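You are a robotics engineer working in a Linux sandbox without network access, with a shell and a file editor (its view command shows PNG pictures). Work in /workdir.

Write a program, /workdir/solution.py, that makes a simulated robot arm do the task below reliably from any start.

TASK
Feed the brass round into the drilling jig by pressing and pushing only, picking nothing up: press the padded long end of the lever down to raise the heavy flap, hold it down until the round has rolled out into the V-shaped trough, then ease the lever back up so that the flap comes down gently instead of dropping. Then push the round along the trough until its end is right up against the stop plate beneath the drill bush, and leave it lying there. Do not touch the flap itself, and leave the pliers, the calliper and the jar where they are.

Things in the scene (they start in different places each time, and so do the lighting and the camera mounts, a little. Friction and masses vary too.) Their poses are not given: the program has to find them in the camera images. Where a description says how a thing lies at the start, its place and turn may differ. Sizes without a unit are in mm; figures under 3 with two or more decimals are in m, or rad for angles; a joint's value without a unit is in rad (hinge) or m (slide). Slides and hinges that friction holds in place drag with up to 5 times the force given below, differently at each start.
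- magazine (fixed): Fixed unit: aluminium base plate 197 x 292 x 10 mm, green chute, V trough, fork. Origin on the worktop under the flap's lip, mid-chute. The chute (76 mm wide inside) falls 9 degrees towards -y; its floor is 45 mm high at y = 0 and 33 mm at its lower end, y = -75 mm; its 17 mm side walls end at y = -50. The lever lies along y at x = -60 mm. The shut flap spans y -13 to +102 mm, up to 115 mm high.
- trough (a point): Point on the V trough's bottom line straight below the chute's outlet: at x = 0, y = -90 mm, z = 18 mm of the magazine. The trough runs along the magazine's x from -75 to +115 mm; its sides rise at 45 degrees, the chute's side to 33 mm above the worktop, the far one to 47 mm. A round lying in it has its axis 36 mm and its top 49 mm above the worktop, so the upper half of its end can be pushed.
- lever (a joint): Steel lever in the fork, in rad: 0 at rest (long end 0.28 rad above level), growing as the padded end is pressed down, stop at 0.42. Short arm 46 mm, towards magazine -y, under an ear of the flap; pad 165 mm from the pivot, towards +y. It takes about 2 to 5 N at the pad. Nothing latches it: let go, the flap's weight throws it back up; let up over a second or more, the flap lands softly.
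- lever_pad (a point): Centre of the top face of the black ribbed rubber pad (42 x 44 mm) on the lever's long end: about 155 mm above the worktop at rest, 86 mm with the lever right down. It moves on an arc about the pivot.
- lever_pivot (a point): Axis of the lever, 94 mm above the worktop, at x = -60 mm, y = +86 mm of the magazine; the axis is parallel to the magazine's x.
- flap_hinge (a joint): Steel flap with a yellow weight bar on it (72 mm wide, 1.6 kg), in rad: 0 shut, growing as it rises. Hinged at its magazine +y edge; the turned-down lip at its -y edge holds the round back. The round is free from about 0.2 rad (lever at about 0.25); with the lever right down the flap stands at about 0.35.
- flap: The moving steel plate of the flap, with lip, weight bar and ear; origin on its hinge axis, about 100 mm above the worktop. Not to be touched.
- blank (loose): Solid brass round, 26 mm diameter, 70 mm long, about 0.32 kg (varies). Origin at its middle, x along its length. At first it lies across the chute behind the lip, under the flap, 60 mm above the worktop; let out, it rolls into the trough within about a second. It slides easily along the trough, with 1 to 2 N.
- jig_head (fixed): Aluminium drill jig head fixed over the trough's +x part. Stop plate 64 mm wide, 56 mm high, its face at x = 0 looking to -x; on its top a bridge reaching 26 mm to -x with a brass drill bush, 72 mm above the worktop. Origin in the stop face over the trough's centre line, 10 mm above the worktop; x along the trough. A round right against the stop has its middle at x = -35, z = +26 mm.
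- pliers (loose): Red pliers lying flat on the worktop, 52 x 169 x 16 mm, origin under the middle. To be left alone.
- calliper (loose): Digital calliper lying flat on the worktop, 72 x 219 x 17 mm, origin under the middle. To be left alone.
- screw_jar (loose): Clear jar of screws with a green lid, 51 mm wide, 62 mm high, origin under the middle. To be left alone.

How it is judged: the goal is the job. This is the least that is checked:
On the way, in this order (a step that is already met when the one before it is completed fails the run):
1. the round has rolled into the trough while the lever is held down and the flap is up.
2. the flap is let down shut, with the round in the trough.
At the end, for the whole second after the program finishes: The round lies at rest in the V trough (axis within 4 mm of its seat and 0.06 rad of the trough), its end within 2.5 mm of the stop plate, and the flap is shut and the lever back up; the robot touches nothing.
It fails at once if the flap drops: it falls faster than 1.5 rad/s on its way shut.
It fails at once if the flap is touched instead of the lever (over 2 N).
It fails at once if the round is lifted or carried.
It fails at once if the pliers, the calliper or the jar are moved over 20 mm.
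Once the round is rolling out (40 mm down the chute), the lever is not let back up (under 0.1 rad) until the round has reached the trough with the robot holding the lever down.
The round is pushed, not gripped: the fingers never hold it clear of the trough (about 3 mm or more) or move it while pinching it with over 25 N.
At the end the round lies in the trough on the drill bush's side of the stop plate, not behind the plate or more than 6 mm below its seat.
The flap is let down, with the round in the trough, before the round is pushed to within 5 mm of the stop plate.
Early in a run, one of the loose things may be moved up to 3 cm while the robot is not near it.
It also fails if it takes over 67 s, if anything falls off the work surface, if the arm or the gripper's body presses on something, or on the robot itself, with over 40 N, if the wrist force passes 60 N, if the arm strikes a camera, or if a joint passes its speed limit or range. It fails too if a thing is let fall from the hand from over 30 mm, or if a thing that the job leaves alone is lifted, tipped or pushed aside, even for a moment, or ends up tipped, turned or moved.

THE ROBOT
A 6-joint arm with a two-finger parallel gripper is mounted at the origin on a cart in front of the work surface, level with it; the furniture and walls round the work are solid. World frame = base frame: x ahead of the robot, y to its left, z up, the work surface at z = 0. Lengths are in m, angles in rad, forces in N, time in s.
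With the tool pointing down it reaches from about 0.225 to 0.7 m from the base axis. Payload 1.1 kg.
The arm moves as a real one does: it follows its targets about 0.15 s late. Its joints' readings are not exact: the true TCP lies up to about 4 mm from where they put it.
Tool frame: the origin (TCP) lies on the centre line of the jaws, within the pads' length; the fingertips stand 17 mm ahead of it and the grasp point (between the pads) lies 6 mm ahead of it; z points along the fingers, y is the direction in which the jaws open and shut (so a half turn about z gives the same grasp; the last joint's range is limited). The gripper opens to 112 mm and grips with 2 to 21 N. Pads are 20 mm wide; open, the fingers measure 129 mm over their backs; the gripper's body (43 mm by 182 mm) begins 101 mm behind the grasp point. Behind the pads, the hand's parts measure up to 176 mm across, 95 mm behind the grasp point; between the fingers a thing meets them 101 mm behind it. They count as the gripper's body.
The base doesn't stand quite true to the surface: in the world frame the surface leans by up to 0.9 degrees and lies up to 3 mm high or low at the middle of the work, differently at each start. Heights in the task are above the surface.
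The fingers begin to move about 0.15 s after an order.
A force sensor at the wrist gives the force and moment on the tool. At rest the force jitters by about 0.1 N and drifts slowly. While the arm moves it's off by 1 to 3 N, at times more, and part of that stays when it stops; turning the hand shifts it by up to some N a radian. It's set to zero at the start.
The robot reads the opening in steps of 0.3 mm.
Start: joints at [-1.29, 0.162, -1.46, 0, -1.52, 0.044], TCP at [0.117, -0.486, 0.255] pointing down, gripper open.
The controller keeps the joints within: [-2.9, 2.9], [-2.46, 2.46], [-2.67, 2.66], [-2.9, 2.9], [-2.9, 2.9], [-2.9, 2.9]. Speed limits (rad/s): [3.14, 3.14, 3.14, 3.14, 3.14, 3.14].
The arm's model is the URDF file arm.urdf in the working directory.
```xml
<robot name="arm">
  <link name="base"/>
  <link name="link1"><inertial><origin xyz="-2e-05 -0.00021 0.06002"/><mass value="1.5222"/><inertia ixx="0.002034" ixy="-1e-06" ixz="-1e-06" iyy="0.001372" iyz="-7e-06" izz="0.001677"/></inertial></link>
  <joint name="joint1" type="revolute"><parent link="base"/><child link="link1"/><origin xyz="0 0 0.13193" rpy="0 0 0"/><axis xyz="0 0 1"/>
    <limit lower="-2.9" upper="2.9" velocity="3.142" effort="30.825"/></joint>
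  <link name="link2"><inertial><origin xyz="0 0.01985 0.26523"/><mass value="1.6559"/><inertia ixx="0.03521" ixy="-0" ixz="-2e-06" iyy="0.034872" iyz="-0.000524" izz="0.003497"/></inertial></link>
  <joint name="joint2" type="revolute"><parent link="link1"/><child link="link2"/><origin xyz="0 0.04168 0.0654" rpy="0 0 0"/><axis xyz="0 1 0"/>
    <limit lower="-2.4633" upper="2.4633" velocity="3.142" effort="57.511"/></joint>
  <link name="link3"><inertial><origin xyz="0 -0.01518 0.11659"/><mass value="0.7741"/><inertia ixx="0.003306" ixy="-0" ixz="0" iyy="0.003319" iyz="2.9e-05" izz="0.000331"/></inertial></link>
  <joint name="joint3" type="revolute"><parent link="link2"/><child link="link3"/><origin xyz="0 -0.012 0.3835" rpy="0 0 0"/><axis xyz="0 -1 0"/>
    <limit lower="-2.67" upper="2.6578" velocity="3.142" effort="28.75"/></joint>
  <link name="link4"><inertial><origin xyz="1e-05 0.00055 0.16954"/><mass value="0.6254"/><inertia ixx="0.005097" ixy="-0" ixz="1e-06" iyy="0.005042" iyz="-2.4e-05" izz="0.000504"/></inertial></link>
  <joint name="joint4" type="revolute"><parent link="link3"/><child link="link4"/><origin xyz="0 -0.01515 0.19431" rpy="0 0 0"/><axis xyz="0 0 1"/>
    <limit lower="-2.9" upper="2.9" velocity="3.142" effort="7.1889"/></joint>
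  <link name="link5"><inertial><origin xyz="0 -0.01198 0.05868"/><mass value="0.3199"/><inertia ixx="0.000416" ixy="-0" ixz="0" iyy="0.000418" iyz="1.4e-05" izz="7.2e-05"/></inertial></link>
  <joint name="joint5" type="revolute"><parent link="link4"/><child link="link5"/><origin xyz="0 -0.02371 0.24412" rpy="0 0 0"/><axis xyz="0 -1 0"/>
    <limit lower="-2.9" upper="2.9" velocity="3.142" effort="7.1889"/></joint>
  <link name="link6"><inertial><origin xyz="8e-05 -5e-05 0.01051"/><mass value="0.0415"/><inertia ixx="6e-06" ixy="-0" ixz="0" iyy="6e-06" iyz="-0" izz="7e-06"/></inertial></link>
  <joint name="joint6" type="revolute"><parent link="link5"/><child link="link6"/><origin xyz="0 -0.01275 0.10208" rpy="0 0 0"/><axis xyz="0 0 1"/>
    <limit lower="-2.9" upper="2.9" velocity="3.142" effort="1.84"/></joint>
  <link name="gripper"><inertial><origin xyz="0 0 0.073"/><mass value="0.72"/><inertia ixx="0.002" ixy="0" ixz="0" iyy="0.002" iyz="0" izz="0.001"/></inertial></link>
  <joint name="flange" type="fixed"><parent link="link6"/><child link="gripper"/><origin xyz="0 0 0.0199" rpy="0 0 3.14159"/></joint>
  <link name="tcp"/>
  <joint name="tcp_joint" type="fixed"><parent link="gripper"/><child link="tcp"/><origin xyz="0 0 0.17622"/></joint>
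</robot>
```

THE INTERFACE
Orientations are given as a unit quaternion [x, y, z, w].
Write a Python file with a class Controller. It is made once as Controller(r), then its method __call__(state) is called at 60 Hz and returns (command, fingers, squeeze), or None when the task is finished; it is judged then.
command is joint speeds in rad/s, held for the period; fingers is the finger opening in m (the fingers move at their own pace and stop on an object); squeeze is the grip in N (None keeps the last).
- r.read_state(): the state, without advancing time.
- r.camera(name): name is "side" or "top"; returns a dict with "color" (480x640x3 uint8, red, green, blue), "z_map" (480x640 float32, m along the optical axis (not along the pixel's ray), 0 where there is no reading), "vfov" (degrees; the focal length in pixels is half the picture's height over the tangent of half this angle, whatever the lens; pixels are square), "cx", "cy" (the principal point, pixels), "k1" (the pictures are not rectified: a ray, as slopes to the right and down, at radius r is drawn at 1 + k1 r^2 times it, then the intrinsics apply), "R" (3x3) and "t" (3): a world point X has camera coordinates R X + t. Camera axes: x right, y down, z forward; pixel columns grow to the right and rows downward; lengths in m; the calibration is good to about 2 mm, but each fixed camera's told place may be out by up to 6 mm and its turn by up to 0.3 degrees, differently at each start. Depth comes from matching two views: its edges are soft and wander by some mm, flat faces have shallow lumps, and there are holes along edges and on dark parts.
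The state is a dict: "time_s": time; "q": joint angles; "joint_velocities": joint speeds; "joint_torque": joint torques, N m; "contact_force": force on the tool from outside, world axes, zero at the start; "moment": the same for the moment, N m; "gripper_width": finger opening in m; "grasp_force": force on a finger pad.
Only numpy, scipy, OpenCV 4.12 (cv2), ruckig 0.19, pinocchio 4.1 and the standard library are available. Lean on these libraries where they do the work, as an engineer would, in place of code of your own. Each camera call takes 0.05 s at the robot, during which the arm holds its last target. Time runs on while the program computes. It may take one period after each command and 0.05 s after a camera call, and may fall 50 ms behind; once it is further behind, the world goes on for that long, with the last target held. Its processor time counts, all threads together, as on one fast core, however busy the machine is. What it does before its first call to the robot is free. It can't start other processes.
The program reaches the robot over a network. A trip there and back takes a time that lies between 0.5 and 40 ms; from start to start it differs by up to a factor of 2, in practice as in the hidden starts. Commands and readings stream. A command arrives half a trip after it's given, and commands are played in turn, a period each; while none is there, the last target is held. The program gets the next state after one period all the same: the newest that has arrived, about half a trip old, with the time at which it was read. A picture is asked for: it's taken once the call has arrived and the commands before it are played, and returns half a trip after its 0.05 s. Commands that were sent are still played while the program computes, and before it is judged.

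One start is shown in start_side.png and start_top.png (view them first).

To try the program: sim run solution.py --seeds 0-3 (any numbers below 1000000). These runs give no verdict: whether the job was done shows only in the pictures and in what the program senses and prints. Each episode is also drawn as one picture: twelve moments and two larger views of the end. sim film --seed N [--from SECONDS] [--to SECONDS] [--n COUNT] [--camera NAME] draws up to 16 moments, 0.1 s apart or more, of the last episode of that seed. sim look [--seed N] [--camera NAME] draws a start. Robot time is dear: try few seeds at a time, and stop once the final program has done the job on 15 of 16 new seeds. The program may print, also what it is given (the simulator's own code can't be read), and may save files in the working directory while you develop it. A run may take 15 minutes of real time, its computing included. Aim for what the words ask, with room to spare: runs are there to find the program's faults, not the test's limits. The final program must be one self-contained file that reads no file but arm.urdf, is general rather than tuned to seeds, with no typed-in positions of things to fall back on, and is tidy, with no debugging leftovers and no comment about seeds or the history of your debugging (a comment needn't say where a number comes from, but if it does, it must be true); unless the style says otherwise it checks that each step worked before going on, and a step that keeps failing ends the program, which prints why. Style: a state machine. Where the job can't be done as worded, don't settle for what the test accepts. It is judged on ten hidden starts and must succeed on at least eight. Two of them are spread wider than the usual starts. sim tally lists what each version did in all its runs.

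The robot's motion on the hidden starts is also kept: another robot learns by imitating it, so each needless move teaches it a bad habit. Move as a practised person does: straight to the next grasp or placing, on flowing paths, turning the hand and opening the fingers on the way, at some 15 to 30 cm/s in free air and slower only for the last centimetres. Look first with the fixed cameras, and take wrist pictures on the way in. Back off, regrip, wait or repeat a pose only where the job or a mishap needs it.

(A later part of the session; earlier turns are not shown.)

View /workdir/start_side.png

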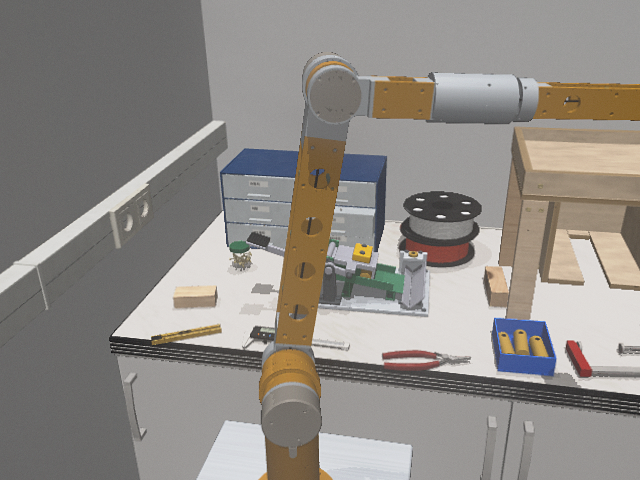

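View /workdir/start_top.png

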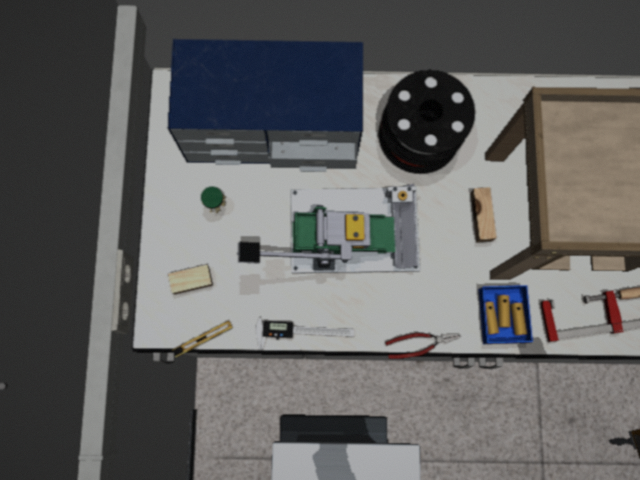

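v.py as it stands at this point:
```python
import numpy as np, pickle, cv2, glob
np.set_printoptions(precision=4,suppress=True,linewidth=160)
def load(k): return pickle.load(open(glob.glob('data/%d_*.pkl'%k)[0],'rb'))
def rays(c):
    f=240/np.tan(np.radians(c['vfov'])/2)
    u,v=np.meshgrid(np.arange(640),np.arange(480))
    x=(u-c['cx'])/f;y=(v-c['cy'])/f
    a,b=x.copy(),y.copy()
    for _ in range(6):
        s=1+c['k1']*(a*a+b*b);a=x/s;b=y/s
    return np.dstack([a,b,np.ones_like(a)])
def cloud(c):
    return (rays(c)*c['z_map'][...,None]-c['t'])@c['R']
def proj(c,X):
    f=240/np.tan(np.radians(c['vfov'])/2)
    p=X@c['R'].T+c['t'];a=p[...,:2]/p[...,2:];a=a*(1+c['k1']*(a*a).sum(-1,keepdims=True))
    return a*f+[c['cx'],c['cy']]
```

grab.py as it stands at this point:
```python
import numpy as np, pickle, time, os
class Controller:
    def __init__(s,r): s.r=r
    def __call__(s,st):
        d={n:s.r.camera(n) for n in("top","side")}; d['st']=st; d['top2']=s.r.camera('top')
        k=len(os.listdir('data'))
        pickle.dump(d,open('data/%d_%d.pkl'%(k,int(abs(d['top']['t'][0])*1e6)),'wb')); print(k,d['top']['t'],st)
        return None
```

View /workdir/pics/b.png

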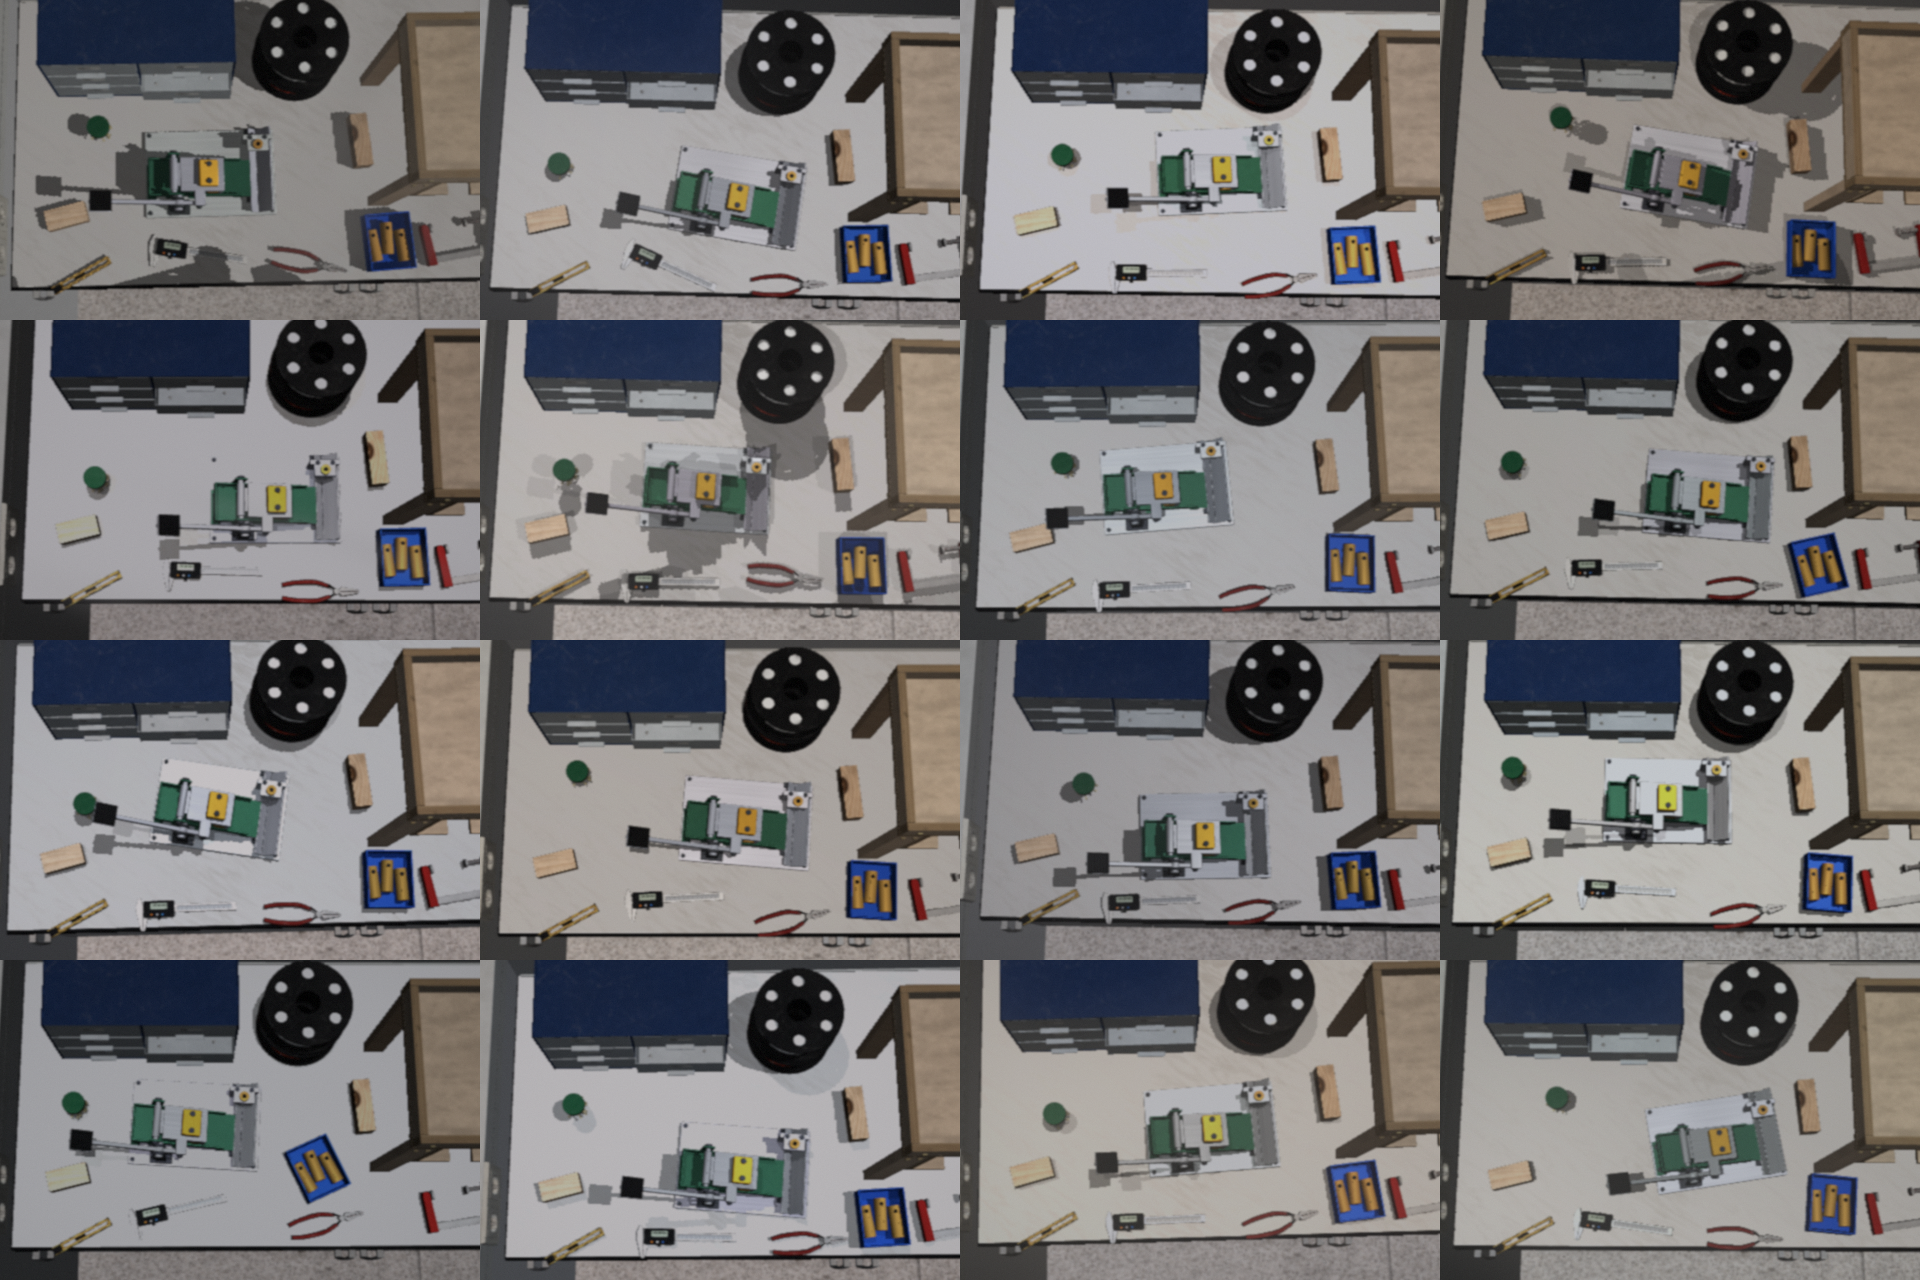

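```bash
cd /workdir; cat > solution.py <<'E'
"""Feed the brass round into the drilling jig, pressing and pushing with shut fingertips.

States: LOOK, APPROACH, PRESS, HOLD, EASE, ENTER, PUSH, WITHDRAW (and BACK_OUT after a mishap).

The top camera finds the magazine. While the lever is held down, the error between camera and
arm is taken out: in height by the lever's stop, sideways by the hand's own place in the picture.
Lengths are in m; places are in the magazine's frame unless said otherwise.
"""
import os
from collections import Counter, deque, namedtuple
from enum import Enum, auto

import cv2
import numpy as np
import pinocchio as pin
import ruckig
from scipy.interpolate import BPoly

# Arm and hand
DT = 1 / 60
LAG_TICKS = 10                # the arm follows its targets this late
TIP_AHEAD = 0.017             # fingertips ahead of the TCP
TIP_HALF_WIDTH = 0.010
TIP_HALF_THICKNESS = 0.009    # of both fingers, shut
CAP_OUT, CAP_BEHIND = 0.089, 0.193   # top edge of the hand's orange end cap, from the fingertips
CAP_WIDTH = 0.043
SQUEEZE = 10.0
MAX_JOINT_SPEED = 2.0
MAX_FORCE = 35.0

# Magazine
PIVOT = np.array([-0.060, 0.086, 0.094])
PAD_ALONG, PAD_ABOVE = 0.165, 0.0157   # the pad's top face, from the pivot
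LEVER_REST_SLOPE, LEVER_STOP = 0.28, 0.42
BAR = np.array([0.0, 0.021, 0.113])    # top of the yellow bar, flap shut
TROUGH_Y = -0.090
BUSH_Z, BUSH_TO_STOP = 0.072, 0.012
ROUND_LENGTH, ROUND_AXIS_Z = 0.070, 0.036

# Motion
FREE_SPEED, WORK_SPEED, FEEL_SPEED = 0.28, 0.055, 0.022
ACCELERATION, JERK = 0.6, 4.0
LEVER_CLEAR = -0.12           # angle on the pad's arc at which the fingertips are clear of the pad
PUSH_Z, ENTRY_Z = 0.040, 0.065
ENTRY_GAP = 0.020             # between fingers and round on the way down
MAX_TRIES = 3
X, Y, Z = np.eye(3)


class Failure(Exception):
    """The job cannot go on."""


# ---------------------------------------------------------------- vision

class PlanView:
    """A picture resampled on the plane at height z of a frame.

    Per cell: its place `xy`, its `colour` relative to `white`, and the `points` and `height` that
    the depth map gives for its ray (NaN where there is no reading).
    """

    def __init__(self, shot, frame, x_range, y_range, z, cell, white=1.0):
        x, y = np.meshgrid(np.arange(*x_range, cell), np.arange(*y_range, cell), indexing="ij")
        grid = np.dstack([x, y, np.full_like(x, z)])
        to_camera = pin.SE3(np.array(shot["R"], float), np.array(shot["t"], float)) * frame
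        seen = grid @ to_camera.rotation.T + to_camera.translation
        slopes = seen[..., :2] / seen[..., 2:]
        slopes *= 1 + shot["k1"] * (slopes ** 2).sum(axis=2, keepdims=True)
        focal = shot["color"].shape[0] / 2 / np.tan(np.radians(shot["vfov"]) / 2)
        pixels = (slopes * focal + [shot["cx"], shot["cy"]]).astype(np.float32)
        depth = cv2.remap(shot["z_map"], pixels, None, cv2.INTER_NEAREST)
        reach = np.where(depth > 0, depth, np.nan) / seen[..., 2]
        eye = to_camera.inverse().translation
        self.cell = cell
        self.xy = grid[..., :2]
        self.points = eye + (grid - eye) * reach[..., None]
        self.height = self.points[..., 2]
        self.colour = cv2.remap(shot["color"], pixels, None, cv2.INTER_LINEAR) / white

    def yellowness(self):
        """High on yellow, brass and orange; zero on grey, green, red and blue."""
        red, green, blue = np.moveaxis(self.colour, 2, 0)
        return np.maximum(np.minimum(red, green) - blue, 0) / (np.maximum(red, green) + 0.1)

    def darkness(self):
        return np.maximum(1 - self.colour.max(axis=2), 0)

    def may_be_at(self, z, tolerance):
        """Cells whose depth reading, if there is one, agrees with the height z."""
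        return ~(np.abs(self.height - z) > tolerance)

    def blob(self, score, size, least, edge=0.5):
        """Places of the cells of the best-scoring blob of about this size; None if too faint."""
        box = [max(1, round(side / self.cell)) for side in size]
        smooth = cv2.blur(score, (box[1], box[0]), borderType=cv2.BORDER_CONSTANT)
        peak = np.unravel_index(smooth.argmax(), smooth.shape)
        if smooth[peak] < least:
            return None
        _, labels = cv2.connectedComponents((score > edge * smooth[peak]).astype(np.uint8))
        inside = labels[tuple(slice(max(0, p - n // 2), p + n // 2 + 1) for p, n in zip(peak, box))]
        return self.xy[labels == np.bincount(inside[inside > 0]).argmax()]


def pad_centre(angle):
    """Centre of the pad's top face at a lever angle."""
    slope = LEVER_REST_SLOPE - angle
    return PIVOT + pin.rpy.rpyToMatrix(slope, 0, 0) @ [0, PAD_ALONG, PAD_ABOVE]


def bearing(vector):
    return np.arctan2(vector[1], vector[0])


class Scene:
    """The magazine as the top camera sees it: its `frame` in the world and the stop's `stop_x`."""

    WORK_AREA = (0.30, 0.80), (-0.45, 0.50)   # world x and y

    def __init__(self, shot):
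        worktop = self._fit_worktop(shot)

        view = self._view(shot, worktop, *self.WORK_AREA, BAR[2], 0.002)
        score = view.yellowness() * view.may_be_at(BAR[2], 0.03)
        bar = self._centre("yellow bar", view.blob(score, (0.04, 0.035), 0.15))

        view = self._view(shot, worktop, bar[0] + [-0.17, 0.17], bar[1] + [-0.17, 0.17], BUSH_Z, 0.0015)
        ring = np.abs(np.linalg.norm(view.xy - bar, axis=2) - 0.14) < 0.04
        score = view.yellowness() * view.may_be_at(BUSH_Z, 0.02) * ring
        bush = self._centre("drill bush", view.blob(score, (0.016, 0.016), 0.08))

        # The bush is somewhere on the trough's +x part, which tells roughly where the pad is.
        across = TROUGH_Y - BAR[1]
        along = np.sqrt(max(np.sum((bush - bar) ** 2) - across ** 2, 0))
        rough = self._place(worktop, bar, bearing(bush - bar) - bearing([along, across]))
        rest = pad_centre(0)
        view = self._view(shot, rough, rest[0] + [-0.06, 0.06], rest[1] + [-0.04, 0.04], rest[2], 0.001)
        score = view.darkness() * view.may_be_at(rest[2], 0.06)
        pad = self._centre("lever pad", view.blob(score, (0.034, 0.034), 0.25, edge=0.8))

        pad = worktop.actInv(rough.act(np.append(pad, rest[2])))[:2]
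        self.frame = self._place(worktop, bar, bearing(pad - bar) - bearing(rest - BAR))
        pad, bush = (self.frame.actInv(worktop.act(np.append(p, 0))) for p in (pad, bush))
        if abs(pad[1] - rest[1]) > 0.008 or abs(bush[1] - TROUGH_Y) > 0.006:
            raise Failure("the pad, the bar and the bush do not fit the magazine's shape")
        self.stop_x = bush[0] + BUSH_TO_STOP
        self.shut_height = self._bar_height(shot)

    def _view(self, shot, *where):
        return PlanView(shot, *where, white=self.white)

    def _fit_worktop(self, shot):
        """Return a frame on the worktop, and note the worktop's colour as `white`."""
        view = PlanView(shot, pin.SE3.Identity(), *self.WORK_AREA, 0.0, 0.005)
        low = np.abs(view.height) < 0.03
        if low.sum() < 1000:
            raise Failure("the worktop is not in sight")
        heights = view.height[low]
        terms = np.c_[view.points[low][:, :2], np.ones(len(heights))]
        plane = np.array([0, 0, np.median(heights)])
        for tolerance in (0.012, 0.008, 0.005, 0.004, 0.004):
            near = np.abs(terms @ plane - heights) < tolerance
            plane = np.linalg.lstsq(terms[near], heights[near], rcond=None)[0]
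        self.white = np.median(view.colour[low][near], axis=0)
        return pin.SE3(pin.exp3(np.array([plane[1], -plane[0], 0])), plane[2] * Z)

    @staticmethod
    def _centre(name, cells):
        if cells is None:
            raise Failure(f"the {name} is not in sight")
        return cells.mean(axis=0)

    @staticmethod
    def _place(worktop, bar, yaw):
        turn = pin.exp3(yaw * Z)
        return worktop * pin.SE3(turn, np.append(bar, BAR[2]) - turn @ BAR)

    def _bar_height(self, shot):
        view = self._view(shot, self.frame, (-0.015, 0.015), (BAR[1] - 0.008, BAR[1] + 0.012), BAR[2], 0.002)
        return np.nanmedian(view.height)

    def flap_rise(self, shot):
        """How far the yellow bar stands above its place on the shut flap."""
        return self._bar_height(shot) - self.shut_height

    def round_in_trough(self, shot):
        """The round's middle (x, y) if it lies along the trough, else None."""
        view = self._view(shot, self.frame, (-0.09, self.stop_x - 0.022),
                          (TROUGH_Y - 0.03, TROUGH_Y + 0.03), ROUND_AXIS_Z, 0.001)
        cells = view.blob(view.yellowness(), (0.05, 0.016), 0.1)
        if cells is None:
            return None
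        length, width = np.ptp(cells, axis=0)
        if length < 0.05 or width > 0.036 or abs(cells[:, 1].mean() - TROUGH_Y) > 0.006:
            return None
        return np.array([cells[:, 0].min() + ROUND_LENGTH / 2, cells[:, 1].mean()])

    def hand_offset(self, shot, hand):
        """World vector from where the hand should appear to where it does; None if unseen."""
        out = CAP_OUT * np.sign(hand.rotation[:, 1] @ hand.translation)
        view = self._view(shot, hand, (-0.045, 0.045), (out - 0.03, out + 0.03), -CAP_BEHIND, 0.001)
        thin_stripes = cv2.morphologyEx(view.yellowness(), cv2.MORPH_TOPHAT, np.ones((1, 11), np.uint8))
        cells = view.blob(thin_stripes, (CAP_WIDTH, 0.003), 0.06)
        if cells is None or abs(np.ptp(cells[:, 0]) - CAP_WIDTH) > 0.007:
            return None
        return hand.rotation @ np.append(cells.mean(axis=0) - [0, out], 0)


# ---------------------------------------------------------------- motion

Leg = namedtuple("Leg", "points speed end_speed")


def bezier(*controls):
    return BPoly(np.array(controls)[:, None, :], [0, 1])(np.linspace(0, 1, 200))


def pad_arc(start, end):
    return np.array([pad_centre(angle) for angle in np.linspace(start, end, 30)])


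def pad_upward(angle):
    """Direction in which the pad moves as the lever is let up."""
    arm = pad_centre(angle) - PIVOT
    return np.cross(X, arm) / np.linalg.norm(arm)


class Arm:
    """Leads the fingertips along paths. Motions are generators of joint speeds, one a period."""

    def __init__(self):
        self.model = pin.buildModelFromUrdf(os.path.join(os.path.dirname(os.path.abspath(__file__)), "arm.urdf"))
        self.data = self.model.createData()
        self.tcp = self.model.getFrameId("tcp")
        self.q = None                 # joint target
        self.speed = 0.0
        self.droop = np.zeros(3)      # steady error of the joint servos, at the fingertips
        self.sent = deque(maxlen=LAG_TICKS)
        self.track = deque(maxlen=7)
        self.forces = deque(maxlen=12)

    def _fingertips(self, q):
        pin.framesForwardKinematics(self.model, self.data, q)
        return self.data.oMf[self.tcp] * pin.SE3(np.eye(3), TIP_AHEAD * Z)

    def sense(self, state):
        self.time = state["time_s"]
        self.hand = self._fingertips(np.array(state["q"]))
        self.track.append((self.time, self.hand.translation.copy()))
        self.forces.append(np.array(state["contact_force"]))
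        if self.q is None:
            self.q = np.array(state["q"])
            self.goal = self.hand.translation.copy()
            self.turn = self.hand.rotation.copy()

    def force(self, samples=3):
        return np.mean(list(self.forces)[-samples:], axis=0)

    def obstacle(self, direction, force):
        """A test for the hand standing still against this much more force than it feels now."""
        rest = self.force(self.forces.maxlen)

        def blocked():
            (then, was), (now, place) = self.track[0], self.track[-1]
            stalled = (place - was) @ direction < 0.4 * self.speed * (now - then)
            return stalled and (rest - self.force()) @ direction > force
        return blocked

    def step(self, free=False):
        """Joint speeds towards the goal. The droop is learnt in slow motion through free air."""
        if free and self.speed < 0.1 and len(self.sent) == LAG_TICKS:
            self.droop += 0.06 * (self.hand.translation - self.sent[0] - self.droop)
        aim = self.goal - self.droop
        self.sent.append(aim)
        tcp_aim = aim - TIP_AHEAD * self.turn[:, 2]
        q = self.q.copy()
        for _ in range(2):
            jacobian = pin.computeFrameJacobian(self.model, self.data, q, self.tcp, pin.LOCAL_WORLD_ALIGNED)
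            tcp = pin.updateFramePlacement(self.model, self.data, self.tcp)
            error = np.r_[tcp_aim - tcp.translation, pin.log3(self.turn @ tcp.rotation.T)]
            q += np.linalg.solve(jacobian.T @ jacobian + 1e-5 * np.eye(6), jacobian.T @ error)
        speeds = (q - self.q) / DT
        in_range = np.all((q > self.model.lowerPositionLimit + 0.02) & (q < self.model.upperPositionLimit - 0.02))
        if not in_range or np.abs(speeds).max() > MAX_JOINT_SPEED:
            raise Failure("the path leaves the arm's reach")
        self.q = q
        return speeds

    def wait(self, seconds):
        for _ in range(round(seconds / DT)):
            yield self.step()

    def follow(self, frame, *legs, until=None, turn_to=None, free=False):
        """Follow legs given in a frame, without a stop between them. True if `until` ended it."""
        for leg in legs:
            points = leg.points @ frame.rotation.T + frame.translation
            way = np.r_[0, np.cumsum(np.linalg.norm(np.diff(points, axis=0), axis=1))]
            profile = self._profile(way[-1], leg)
            first_turn = self.turn
            for time in np.linspace(0, profile.duration, max(1, round(profile.duration / DT)) + 1)[1:]:
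                (done,), (self.speed,), _ = profile.at_time(time)
                self.goal = np.array([np.interp(done, way, axis) for axis in points.T])
                if turn_to is not None:
                    share = np.sin(np.pi / 2 * done / way[-1])
                    self.turn = pin.exp3(share * pin.log3(turn_to @ first_turn.T)) @ first_turn
                yield self.step(free)
                if until is not None and until():
                    self.speed = 0.0
                    return True
        return False

    def _profile(self, length, leg):
        task = ruckig.InputParameter(1)
        task.current_position, task.current_velocity = [0.0], [self.speed]
        task.target_position, task.target_velocity = [length], [leg.end_speed]
        task.max_velocity, task.max_acceleration, task.max_jerk = [leg.speed], [ACCELERATION], [JERK]
        profile = ruckig.Trajectory(1)
        ruckig.Ruckig(1).calculate(task, profile)
        return profile


# ---------------------------------------------------------------- the job

class State(Enum):
    LOOK = auto()
    APPROACH = auto()
    PRESS = auto()
    HOLD = auto()
    EASE = auto()
    ENTER = auto()
    PUSH = auto()
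    BACK_OUT = auto()
    WITHDRAW = auto()
    DONE = auto()


class Controller:
    """Each state is a generator that yields joint speeds and returns the next state."""

    def __init__(self, r):
        self.robot = r
        self.arm = Arm()
        self.tries = Counter()
        self.scene = None
        self.frame = None             # the magazine in the arm's own coordinates
        self.round = None             # the round's middle, once it is seen in the trough
        self.trouble = None           # why the lever is let up without a round in the trough
        self.lever_angle = None       # how far along the pad's arc the fingertips are aimed
        self.entry = None             # where the fingertips come down behind the round
        self.stop_tolerance = 0.018   # until the camera is matched to the arm
        self.fingers = None
        self.job = self.run()

    def __call__(self, state):
        self.arm.sense(state)
        if self.fingers is None:
            self.fingers = state["gripper_width"]
        try:
            if np.linalg.norm(self.arm.force()) > MAX_FORCE:
                raise Failure("the hand met too great a force")
            return next(self.job), self.fingers, SQUEEZE
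        except StopIteration:
            self.say("done")
        except Failure as why:
            self.say(f"giving up: {why}")
        return None

    def run(self):
        state = State.LOOK
        while state is not State.DONE:
            state = yield from getattr(self, state.name.lower())()

    def say(self, text):
        print(f"{self.arm.time:5.2f} s  {text}")

    def retry(self, state, why):
        self.tries[state] += 1
        if self.tries[state] >= MAX_TRIES:
            raise Failure(why)
        self.say(f"{why}; trying again")
        return state

    def goal(self):
        return self.frame.actInv(self.arm.goal)

    def tips(self):
        return self.frame.actInv(self.arm.hand.translation)

    def obstacle(self, direction, force):
        return self.arm.obstacle(self.frame.rotation @ direction, force)

    def look(self):
        try:
            self.scene = Scene(self.robot.camera("top"))
        except Failure as why:
            yield from self.arm.wait(0.2)
            return self.retry(State.LOOK, str(why))
        self.frame = self.scene.frame.copy()
        x, y, _ = self.frame.translation
        self.say(f"magazine at ({x:.3f}, {y:.3f}), turned {bearing(self.frame.rotation[:, 0]):.2f} rad, "
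                 f"stop plate at {1e3 * self.scene.stop_x:.0f} mm")
        return State.APPROACH

    def approach(self):
        """Sweep to the pad, shutting the fingers and lining the hand up with the trough."""
        self.fingers = 0.0
        along, down = self.frame.rotation[:, 0], -self.frame.rotation[:, 2]
        jaws = along * np.sign(along @ self.arm.turn[:, 1])
        start, end = self.goal(), pad_centre(LEVER_CLEAR)
        above = end + 0.05 * pad_upward(LEVER_CLEAR)
        path = bezier(start, start + 0.4 * (above - start), start + 0.85 * (above - start), above, end)
        yield from self.arm.follow(self.frame, Leg(path, FREE_SPEED, WORK_SPEED), free=True,
                                   turn_to=np.c_[np.cross(jaws, down), jaws, down])
        return State.PRESS

    def press(self):
        """Follow the pad's arc down until the lever is felt to be on its stop."""
        slow_from, farthest = LEVER_STOP - 0.06, LEVER_STOP + 0.15
        stopped = yield from self.arm.follow(
            self.frame,
            Leg(pad_arc(LEVER_CLEAR, slow_from), WORK_SPEED, FEEL_SPEED),
            Leg(pad_arc(slow_from, farthest), FEEL_SPEED, 0.0),
            until=self.obstacle(-Z, 8.0))
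        self.lever_angle = bearing((pad_centre(0) - PIVOT)[1:]) - bearing((self.goal() - PIVOT)[1:])
        if stopped and self.lever_angle > LEVER_STOP - 0.12:
            return State.HOLD
        self.trouble = "the lever was not felt to reach its stop"
        return State.EASE

    def hold(self):
        """Keep the lever down until two pictures running show the round still in the trough."""
        deadline = self.arm.time + 6.0
        last = None
        while self.arm.time < deadline:
            yield from self.arm.wait(0.08)
            shot = self.robot.camera("top")
            flap_up = self.scene.flap_rise(shot) > 0.012
            seen = self.scene.round_in_trough(shot) if flap_up else None
            if seen is not None and last is not None and np.linalg.norm(seen - last) < 0.002:
                self.round = seen
                self.say(f"flap up, round in the trough at ({1e3 * seen[0]:.0f}, {1e3 * seen[1]:.0f}) mm")
                self.match_camera_to_arm(shot)
                return State.EASE
            last = seen
        self.trouble = "the round did not come to lie in the trough" if flap_up else "the flap did not rise"
        return State.EASE

    def match_camera_to_arm(self, shot):
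        """Move the magazine's frame to where the arm, holding the lever on its stop, finds it."""
        edge_contact = TIP_HALF_WIDTH * np.tan(LEVER_STOP - LEVER_REST_SLOPE)
        shift = (self.tips()[2] - pad_centre(LEVER_STOP)[2] - edge_contact) * Z
        hand = pin.SE3(self.arm.hand.rotation, self.arm.hand.translation - shift)
        offset = self.scene.hand_offset(shot, hand)
        if offset is None:
            self.say("the hand is not in sight: only the height is corrected")
        else:
            shift -= offset
            self.stop_tolerance = 0.006
        self.frame = pin.SE3(self.frame.rotation, self.frame.translation + shift)
        self.lever_angle += shift[2] / PAD_ALONG
        self.say(f"camera to arm: {np.round(1e3 * shift, 1)} mm")

    def ease(self):
        """Let the lever up along its arc and see that the flap is shut."""
        arc = pad_arc(self.lever_angle, LEVER_CLEAR)
        arc += self.goal() - arc[0]
        yield from self.arm.follow(self.frame, Leg(arc, WORK_SPEED, WORK_SPEED if self.round is not None else 0.0))
        if self.round is None:
            return self.retry(State.PRESS, self.trouble)
        while not self.scene.flap_rise(self.robot.camera("top")) < 0.007:
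            self.arm.speed = 0.0
            self.retry(State.EASE, "the flap is not shut")
            yield from self.arm.wait(0.5)
        self.say("flap shut")
        behind = self.round[0] - ROUND_LENGTH / 2 - TIP_HALF_THICKNESS - ENTRY_GAP
        self.entry = np.array([behind, self.round[1], PUSH_Z])
        start, end = self.goal(), self.above_entry()
        path = bezier(start, start + 0.04 * pad_upward(LEVER_CLEAR), (start + end) / 2 + 0.08 * Z,
                      end + 0.12 * Z + 0.03 * Y, end + 0.05 * Z, end)
        yield from self.arm.follow(self.frame, Leg(path, FREE_SPEED, WORK_SPEED), free=True)
        return State.ENTER

    def above_entry(self):
        return np.append(self.entry[:2], ENTRY_Z)

    def enter(self):
        """Curve down into the trough behind the round."""
        path = bezier(self.above_entry(), self.entry + 0.005 * Z, self.entry, self.entry + 0.012 * X)
        blocked = self.obstacle(-Z, 5.0)
        if (yield from self.arm.follow(self.frame, Leg(path, WORK_SPEED, WORK_SPEED), until=blocked, free=True)):
            self.entry += -0.008 * X + 0.004 * Y   # farther from the round and from the high side
            return self.retry(State.BACK_OUT, "the fingers landed on something")
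        return State.PUSH

    def push(self):
        """Push the round along until it is felt to stop, where the stop plate was seen."""
        seated = np.append(self.scene.stop_x - ROUND_LENGTH - TIP_HALF_THICKNESS, self.entry[1:])
        slow_from, farthest = seated - 0.006 * X, seated + (self.stop_tolerance + 0.008) * X
        stopped = yield from self.arm.follow(
            self.frame,
            Leg(bezier(self.goal(), slow_from), WORK_SPEED, FEEL_SPEED),
            Leg(bezier(slow_from, farthest), FEEL_SPEED, 0.0),
            until=self.obstacle(X, 5.0))
        beyond = self.tips()[0] - seated[0]
        if stopped and abs(beyond) < self.stop_tolerance:
            self.say(f"round stopped {1e3 * beyond:+.1f} mm from where the stop plate was seen")
            return State.WITHDRAW
        if beyond > 0:
            self.entry -= 0.004 * Z
            return self.retry(State.BACK_OUT, "the fingers missed the round")
        self.entry += 0.003 * Y
        return self.retry(State.BACK_OUT, "the push was blocked short of the stop plate")

    def back_out(self):
        """Leave the trough and come round to above the entry again."""
        start, end = self.goal(), self.above_entry()
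        path = bezier(start, start - 0.015 * X, start - 0.015 * X + 0.05 * Z, end + 0.025 * Z, end)
        yield from self.arm.follow(self.frame, Leg(path, 2 * WORK_SPEED, WORK_SPEED))
        return State.ENTER

    def withdraw(self):
        """Draw straight back off the round, so as not to drag it, then up."""
        start = self.goal()
        back = start - 0.025 * X
        path = bezier(start, start - 0.02 * X, back, back + 0.01 * Z, back + 0.05 * Z)
        yield from self.arm.follow(self.frame, Leg(path, 0.15, 0.0))
        yield from self.arm.wait(LAG_TICKS * DT)
        return State.DONE
E
sed -i "s/; d\['top2'\]=s.r.camera('top')//; s/in(\"top\",\"side\")/in(\"top\",)/; s/k=len(os.listdir('data'))/k=99/; s/print(k,d\['top'\]\['t'\],st)/print(int(abs(d['top']['t'][0])*1e6))/" grab.py; sim run grab.py --seeds 20-39 | grep -E "^seed|^    [0-9]" | paste - -
```

```bash
cd /workdir; cat > t.py <<'E'
from v import *
import time, solution as S, pinocchio as pin
orig=S.PlanView.blob; rec=[]
def blob(self,score,size,least,edge=.5):
    c=orig(self,score,size,least,edge)
    box=[max(1,round(s/self.cell)) for s in size]
    rec.append('%.2f/%.2f %s'%(cv2.blur(score,(box[1],box[0])).max(),least,None if c is None else (np.ptp(c,axis=0)*1e3).round()));return c
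S.PlanView.blob=blob
ims=[]
for f in sorted(glob.glob('data/[0-9]*.pkl')):
    c=pickle.load(open(f,'rb'))['top'];rec.clear();t=time.process_time()
    try:
        s=S.Scene(c);print(f[5:-4],s.frame.translation,'%.3f stop %.1f shut %.1f'%(S.bearing(s.frame.rotation[:,0]),s.stop_x*1e3,s.shut_height*1e3),rec,s.round_in_trough(c),'%.3f'%(time.process_time()-t))
    except S.Failure as e: print(f,e,rec);continue
    im=cv2.resize(c['color'][...,::-1],None,fx=2,fy=2)
    for p in(S.pad_centre(0),S.BAR,[s.stop_x-.012,-.09,.072],[-.075,-.09,.018]):
        u=(proj(c,s.frame.act(np.array(p)))+.5)*2;cv2.circle(im,tuple(int(a) for a in u),2,(0,0,255),-1)
    u=(proj(c,s.frame.act(np.array([0,.07,.05])))*2).astype(int);ims.append(im[u[1]-120:u[1]+130,u[0]-250:u[0]+230])
cv2.imwrite('pics/a.png',np.vstack([np.hstack(ims[i:i+4]) for i in range(0,len(ims)//4*4,4)]))
for nm in('75875','71919'):
    D=pickle.load(open('data/p%s.pkl'%nm,'rb'));s=S.Scene(D['pics'][0][2]);A=S.Arm()
    for tag,st,t,_ in D['pics'][1:4]:
        A.sense(st);rec.clear();print(tag,s.flap_rise(t),s.round_in_trough(t),s.hand_offset(t,A.hand),rec)
E
python3 t.py
```

View /workdir/pics/a.png

```text
seed 20: ran (1.36 s)	    52161
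seed 21: ran (1.36 s)	    43391
seed 22: ran (1.36 s)	    59713
seed 23: ran (1.36 s)	    27599
seed 24: ran (1.36 s)	    82107
seed 25: ran (1.36 s)	    36696
seed 26: ran (1.36 s)	    65385
seed 27: ran (1.36 s)	    32228
seed 28: ran (1.36 s)	    61142
seed 29: ran (1.36 s)	    65994
seed 30: ran (1.36 s)	    57151
seed 31: ran (1.36 s)	    54582
seed 32: ran (1.36 s)	    65102
seed 33: ran (1.36 s)	    83096
seed 34: ran (1.36 s)	    69753
seed 35: ran (1.36 s)	    56639
seed 36: ran (1.36 s)	    78154
seed 37: ran (1.36 s)	    61106
seed 38: ran (1.36 s)	    74991
seed 39: ran (1.36 s)	    81336
```

```text
0_69935 [ 0.56    0.0221 -0.0024] 0.161 stop 78.5 shut 113.9 ['0.44/0.15 [58. 46.]', '0.26/0.08 [21. 20.]', '0.90/0.25 [40. 41.]', '0.00/0.10 None'] None 0.138
1_81668 [0.5929 0.0377 0.0054] -0.152 stop 85.6 shut 111.3 ['0.40/0.15 [60. 44.]', '0.29/0.08 [19. 21.]', '0.92/0.25 [39. 43.]', '0.00/0.10 None'] None 0.103
2_71919 [ 0.5695 -0.1078 -0.0041] 0.030 stop 73.9 shut 114.9 ['0.41/0.15 [54. 40.]', '0.27/0.08 [21. 20.]', '0.89/0.25 [39. 42.]', '0.00/0.10 None'] None 0.116
3_75875 [ 0.5487 -0.0687  0.0005] -0.179 stop 90.6 shut 109.6 ['0.42/0.15 [60. 48.]', '0.29/0.08 [20. 18.]', '0.90/0.25 [39. 41.]', '0.00/0.10 None'] None 0.126
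4_72404 [ 0.5964  0.1091 -0.0067] -0.082 stop 73.0 shut 113.9 ['0.55/0.15 [56. 40.]', '0.37/0.08 [21. 20.]', '0.89/0.25 [40. 42.]', '0.00/0.10 None'] None 0.121
5_73008 [ 0.5632 -0.09   -0.0002] -0.158 stop 85.8 shut 112.8 ['0.47/0.15 [58. 44.]', '0.33/0.08 [21. 20.]', '0.91/0.25 [40. 40.]', '0.00/0.10 None'] None 0.127
6_43185 [0.5796 0.0152 0.0115] -0.047 stop 94.7 shut 114.6 ['0.46/0.15 [58. 40.]', '0.28/0.08 [21. 20.]', '0.75/0.25 [39. 42.]', '0.00/0.10 None'] None 0.123
7_48228 [0.5974 0.0769 0.0048] -0.095 stop 78.2 shut 113.2 ['0.46/0.15 [58. 42.]', '0.33/0.08 [19. 18.]', '0.91/0.25 [42. 43.]', '0.00/0.10 None'] None 0.118
99_27599 [ 0.5648 -0.0765  0.0015] -0.146 stop 87.4 shut 115.3 ['0.42/0.15 [60. 44.]', '0.29/0.08 [19. 21.]', '0.92/0.25 [39. 39.]', '0.00/0.10 None'] None 0.125
99_32228 [ 0.565  -0.1169  0.0041] -0.063 stop 93.4 shut 112.2 ['0.42/0.15 [56. 40.]', '0.30/0.08 [19. 20.]', '0.90/0.25 [40. 40.]', '0.00/0.10 None'] None 0.124
99_36696 [ 0.5782 -0.0172 -0.0049] -0.045 stop 72.6 shut 110.4 ['0.37/0.15 [58. 40.]', '0.27/0.08 [21. 20.]', '0.75/0.25 [40. 42.]', '0.00/0.10 None'] None 0.106
99_43391 [ 0.5447 -0.0774  0.0148] -0.149 stop 85.8 shut 115.2 ['0.41/0.15 [58. 44.]', '0.29/0.08 [21. 21.]', '0.72/0.25 [41. 41.]', '0.00/0.10 None'] None 0.115
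99_52161 [0.5725 0.0112 0.0036] 0.001 stop 82.5 shut 112.6 ['0.42/0.15 [56. 40.]', '0.28/0.08 [20. 21.]', '0.88/0.25 [40. 41.]', '0.00/0.10 None'] None 0.116
99_54582 [ 0.6082 -0.0135  0.0126] -0.017 stop 88.2 shut 109.9 ['0.52/0.15 [56. 38.]', '0.31/0.08 [21. 18.]', '0.87/0.25 [41. 41.]', '0.00/0.10 None'] None 0.106
99_56639 [ 0.5615 -0.1188  0.0049] 0.162 stop 74.0 shut 114.1 ['0.35/0.15 [58. 46.]', '0.23/0.08 [18. 20.]', '0.71/0.25 [39. 42.]', '0.00/0.10 None'] None 0.095
99_57151 [ 0.5134 -0.0411 -0.0055] 0.034 stop 89.2 shut 113.2 ['0.43/0.15 [54. 40.]', '0.30/0.08 [21. 18.]', '0.76/0.25 [41. 42.]', '0.00/0.10 None'] None 0.107
99_59713 [ 0.6029 -0.0794 -0.0006] 0.053 stop 82.0 shut 113.3 ['0.48/0.15 [56. 40.]', '0.36/0.08 [21. 20.]', '0.90/0.25 [38. 41.]', '0.00/0.10 None'] None 0.111
99_61106 [ 0.5427 -0.1183 -0.0017] 0.073 stop 79.4 shut 114.6 ['0.43/0.15 [56. 42.]', '0.26/0.08 [20. 20.]', '0.92/0.25 [39. 40.]', '0.00/0.10 None'] None 0.121
99_61142 [0.5859 0.0004 0.0014] -0.169 stop 73.7 shut 115.5 ['0.44/0.15 [60. 42.]', '0.29/0.08 [21. 20.]', '0.88/0.25 [40. 46.]', '0.00/0.10 None'] None 0.124
99_65102 [0.5991 0.0679 0.0072] -0.071 stop 89.3 shut 111.5 ['0.49/0.15 [54. 40.]', '0.32/0.08 [20. 20.]', '0.90/0.25 [40. 41.]', '0.00/0.10 None'] None 0.124
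99_65385 [0.5896 0.0404 0.0048] 0.072 stop 90.2 shut 111.7 ['0.37/0.15 [56. 40.]', '0.25/0.08 [19. 20.]', '0.81/0.25 [40. 41.]', '0.00/0.10 None'] None 0.121
99_65994 [ 0.5716 -0.0848 -0.0001] -0.082 stop 74.8 shut 113.4 ['0.40/0.15 [56. 40.]', '0.29/0.08 [20. 20.]', '0.90/0.25 [39. 40.]', '0.00/0.10 None'] None 0.126
99_69753 [ 0.5659 -0.0691 -0.0011] 0.054 stop 82.9 shut 114.7 ['0.46/0.15 [54. 40.]', '0.24/0.08 [19. 20.]', '0.71/0.25 [40. 42.]', '0.00/0.10 None'] None 0.122
99_74991 [ 0.5516  0.0633 -0.0011] 0.044 stop 93.9 shut 113.9 ['0.40/0.15 [54. 40.]', '0.26/0.08 [21. 20.]', '0.81/0.25 [41. 45.]', '0.00/0.10 None'] None 0.125
99_78154 [ 0.504  -0.0729  0.0095] -0.034 stop 87.2 shut 110.0 ['0.39/0.15 [54. 40.]', '0.26/0.08 [19. 20.]', '0.79/0.25 [40. 41.]', '0.00/0.10 None'] None 0.119
99_81336 [ 0.5526 -0.0194 -0.0026] -0.072 stop 85.2 shut 113.5 ['0.46/0.15 [56. 40.]', '0.32/0.08 [20. 20.]', '0.89/0.25 [38. 41.]', '0.00/0.10 None'] None 0.125
99_82107 [ 0.5456 -0.0891 -0.0033] 0.003 stop 85.0 shut 113.2 ['0.51/0.15 [54. 38.]', '0.37/0.08 [21. 20.]', '0.90/0.25 [39. 39.]', '0.00/0.10 None'] None 0.129
99_83096 [ 0.518  -0.0671 -0.0012] -0.092 stop 85.6 shut 115.5 ['0.54/0.15 [56. 42.]', '0.31/0.08 [19. 20.]', '0.89/0.25 [39. 41.]', '0.00/0.10 None'] None 0.123
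above 0.001256401944669805 None [0.0035 0.0019 0.    ] ['0.00/0.10 None', '0.26/0.06 [41.  5.]']
hold 0.027651405434555687 [ 0.001  -0.0904] [0.0035 0.0019 0.0001] ['0.35/0.10 [73. 24.]', '0.24/0.06 [40.  5.]']
hover 0.0013255032525782973 [-0.055  -0.0897] [0.0039 0.0033 0.    ] ['0.28/0.10 [66. 15.]', '0.25/0.06 [43.  6.]']
above -0.00033462413783957867 None [ 0.     -0.0015  0.    ] ['0.00/0.10 None', '0.26/0.06 [41.  5.]']
hold 0.02388127521811456 [ 0.003  -0.0912] [-0.     -0.0019  0.    ] ['0.33/0.10 [71. 24.]', '0.24/0.06 [40.  5.]']
hover 0.0014977057613427824 None [ 0.002  -0.0013  0.    ] ['0.27/0.10 [92. 39.]', '0.25/0.06 [42.  6.]']
```

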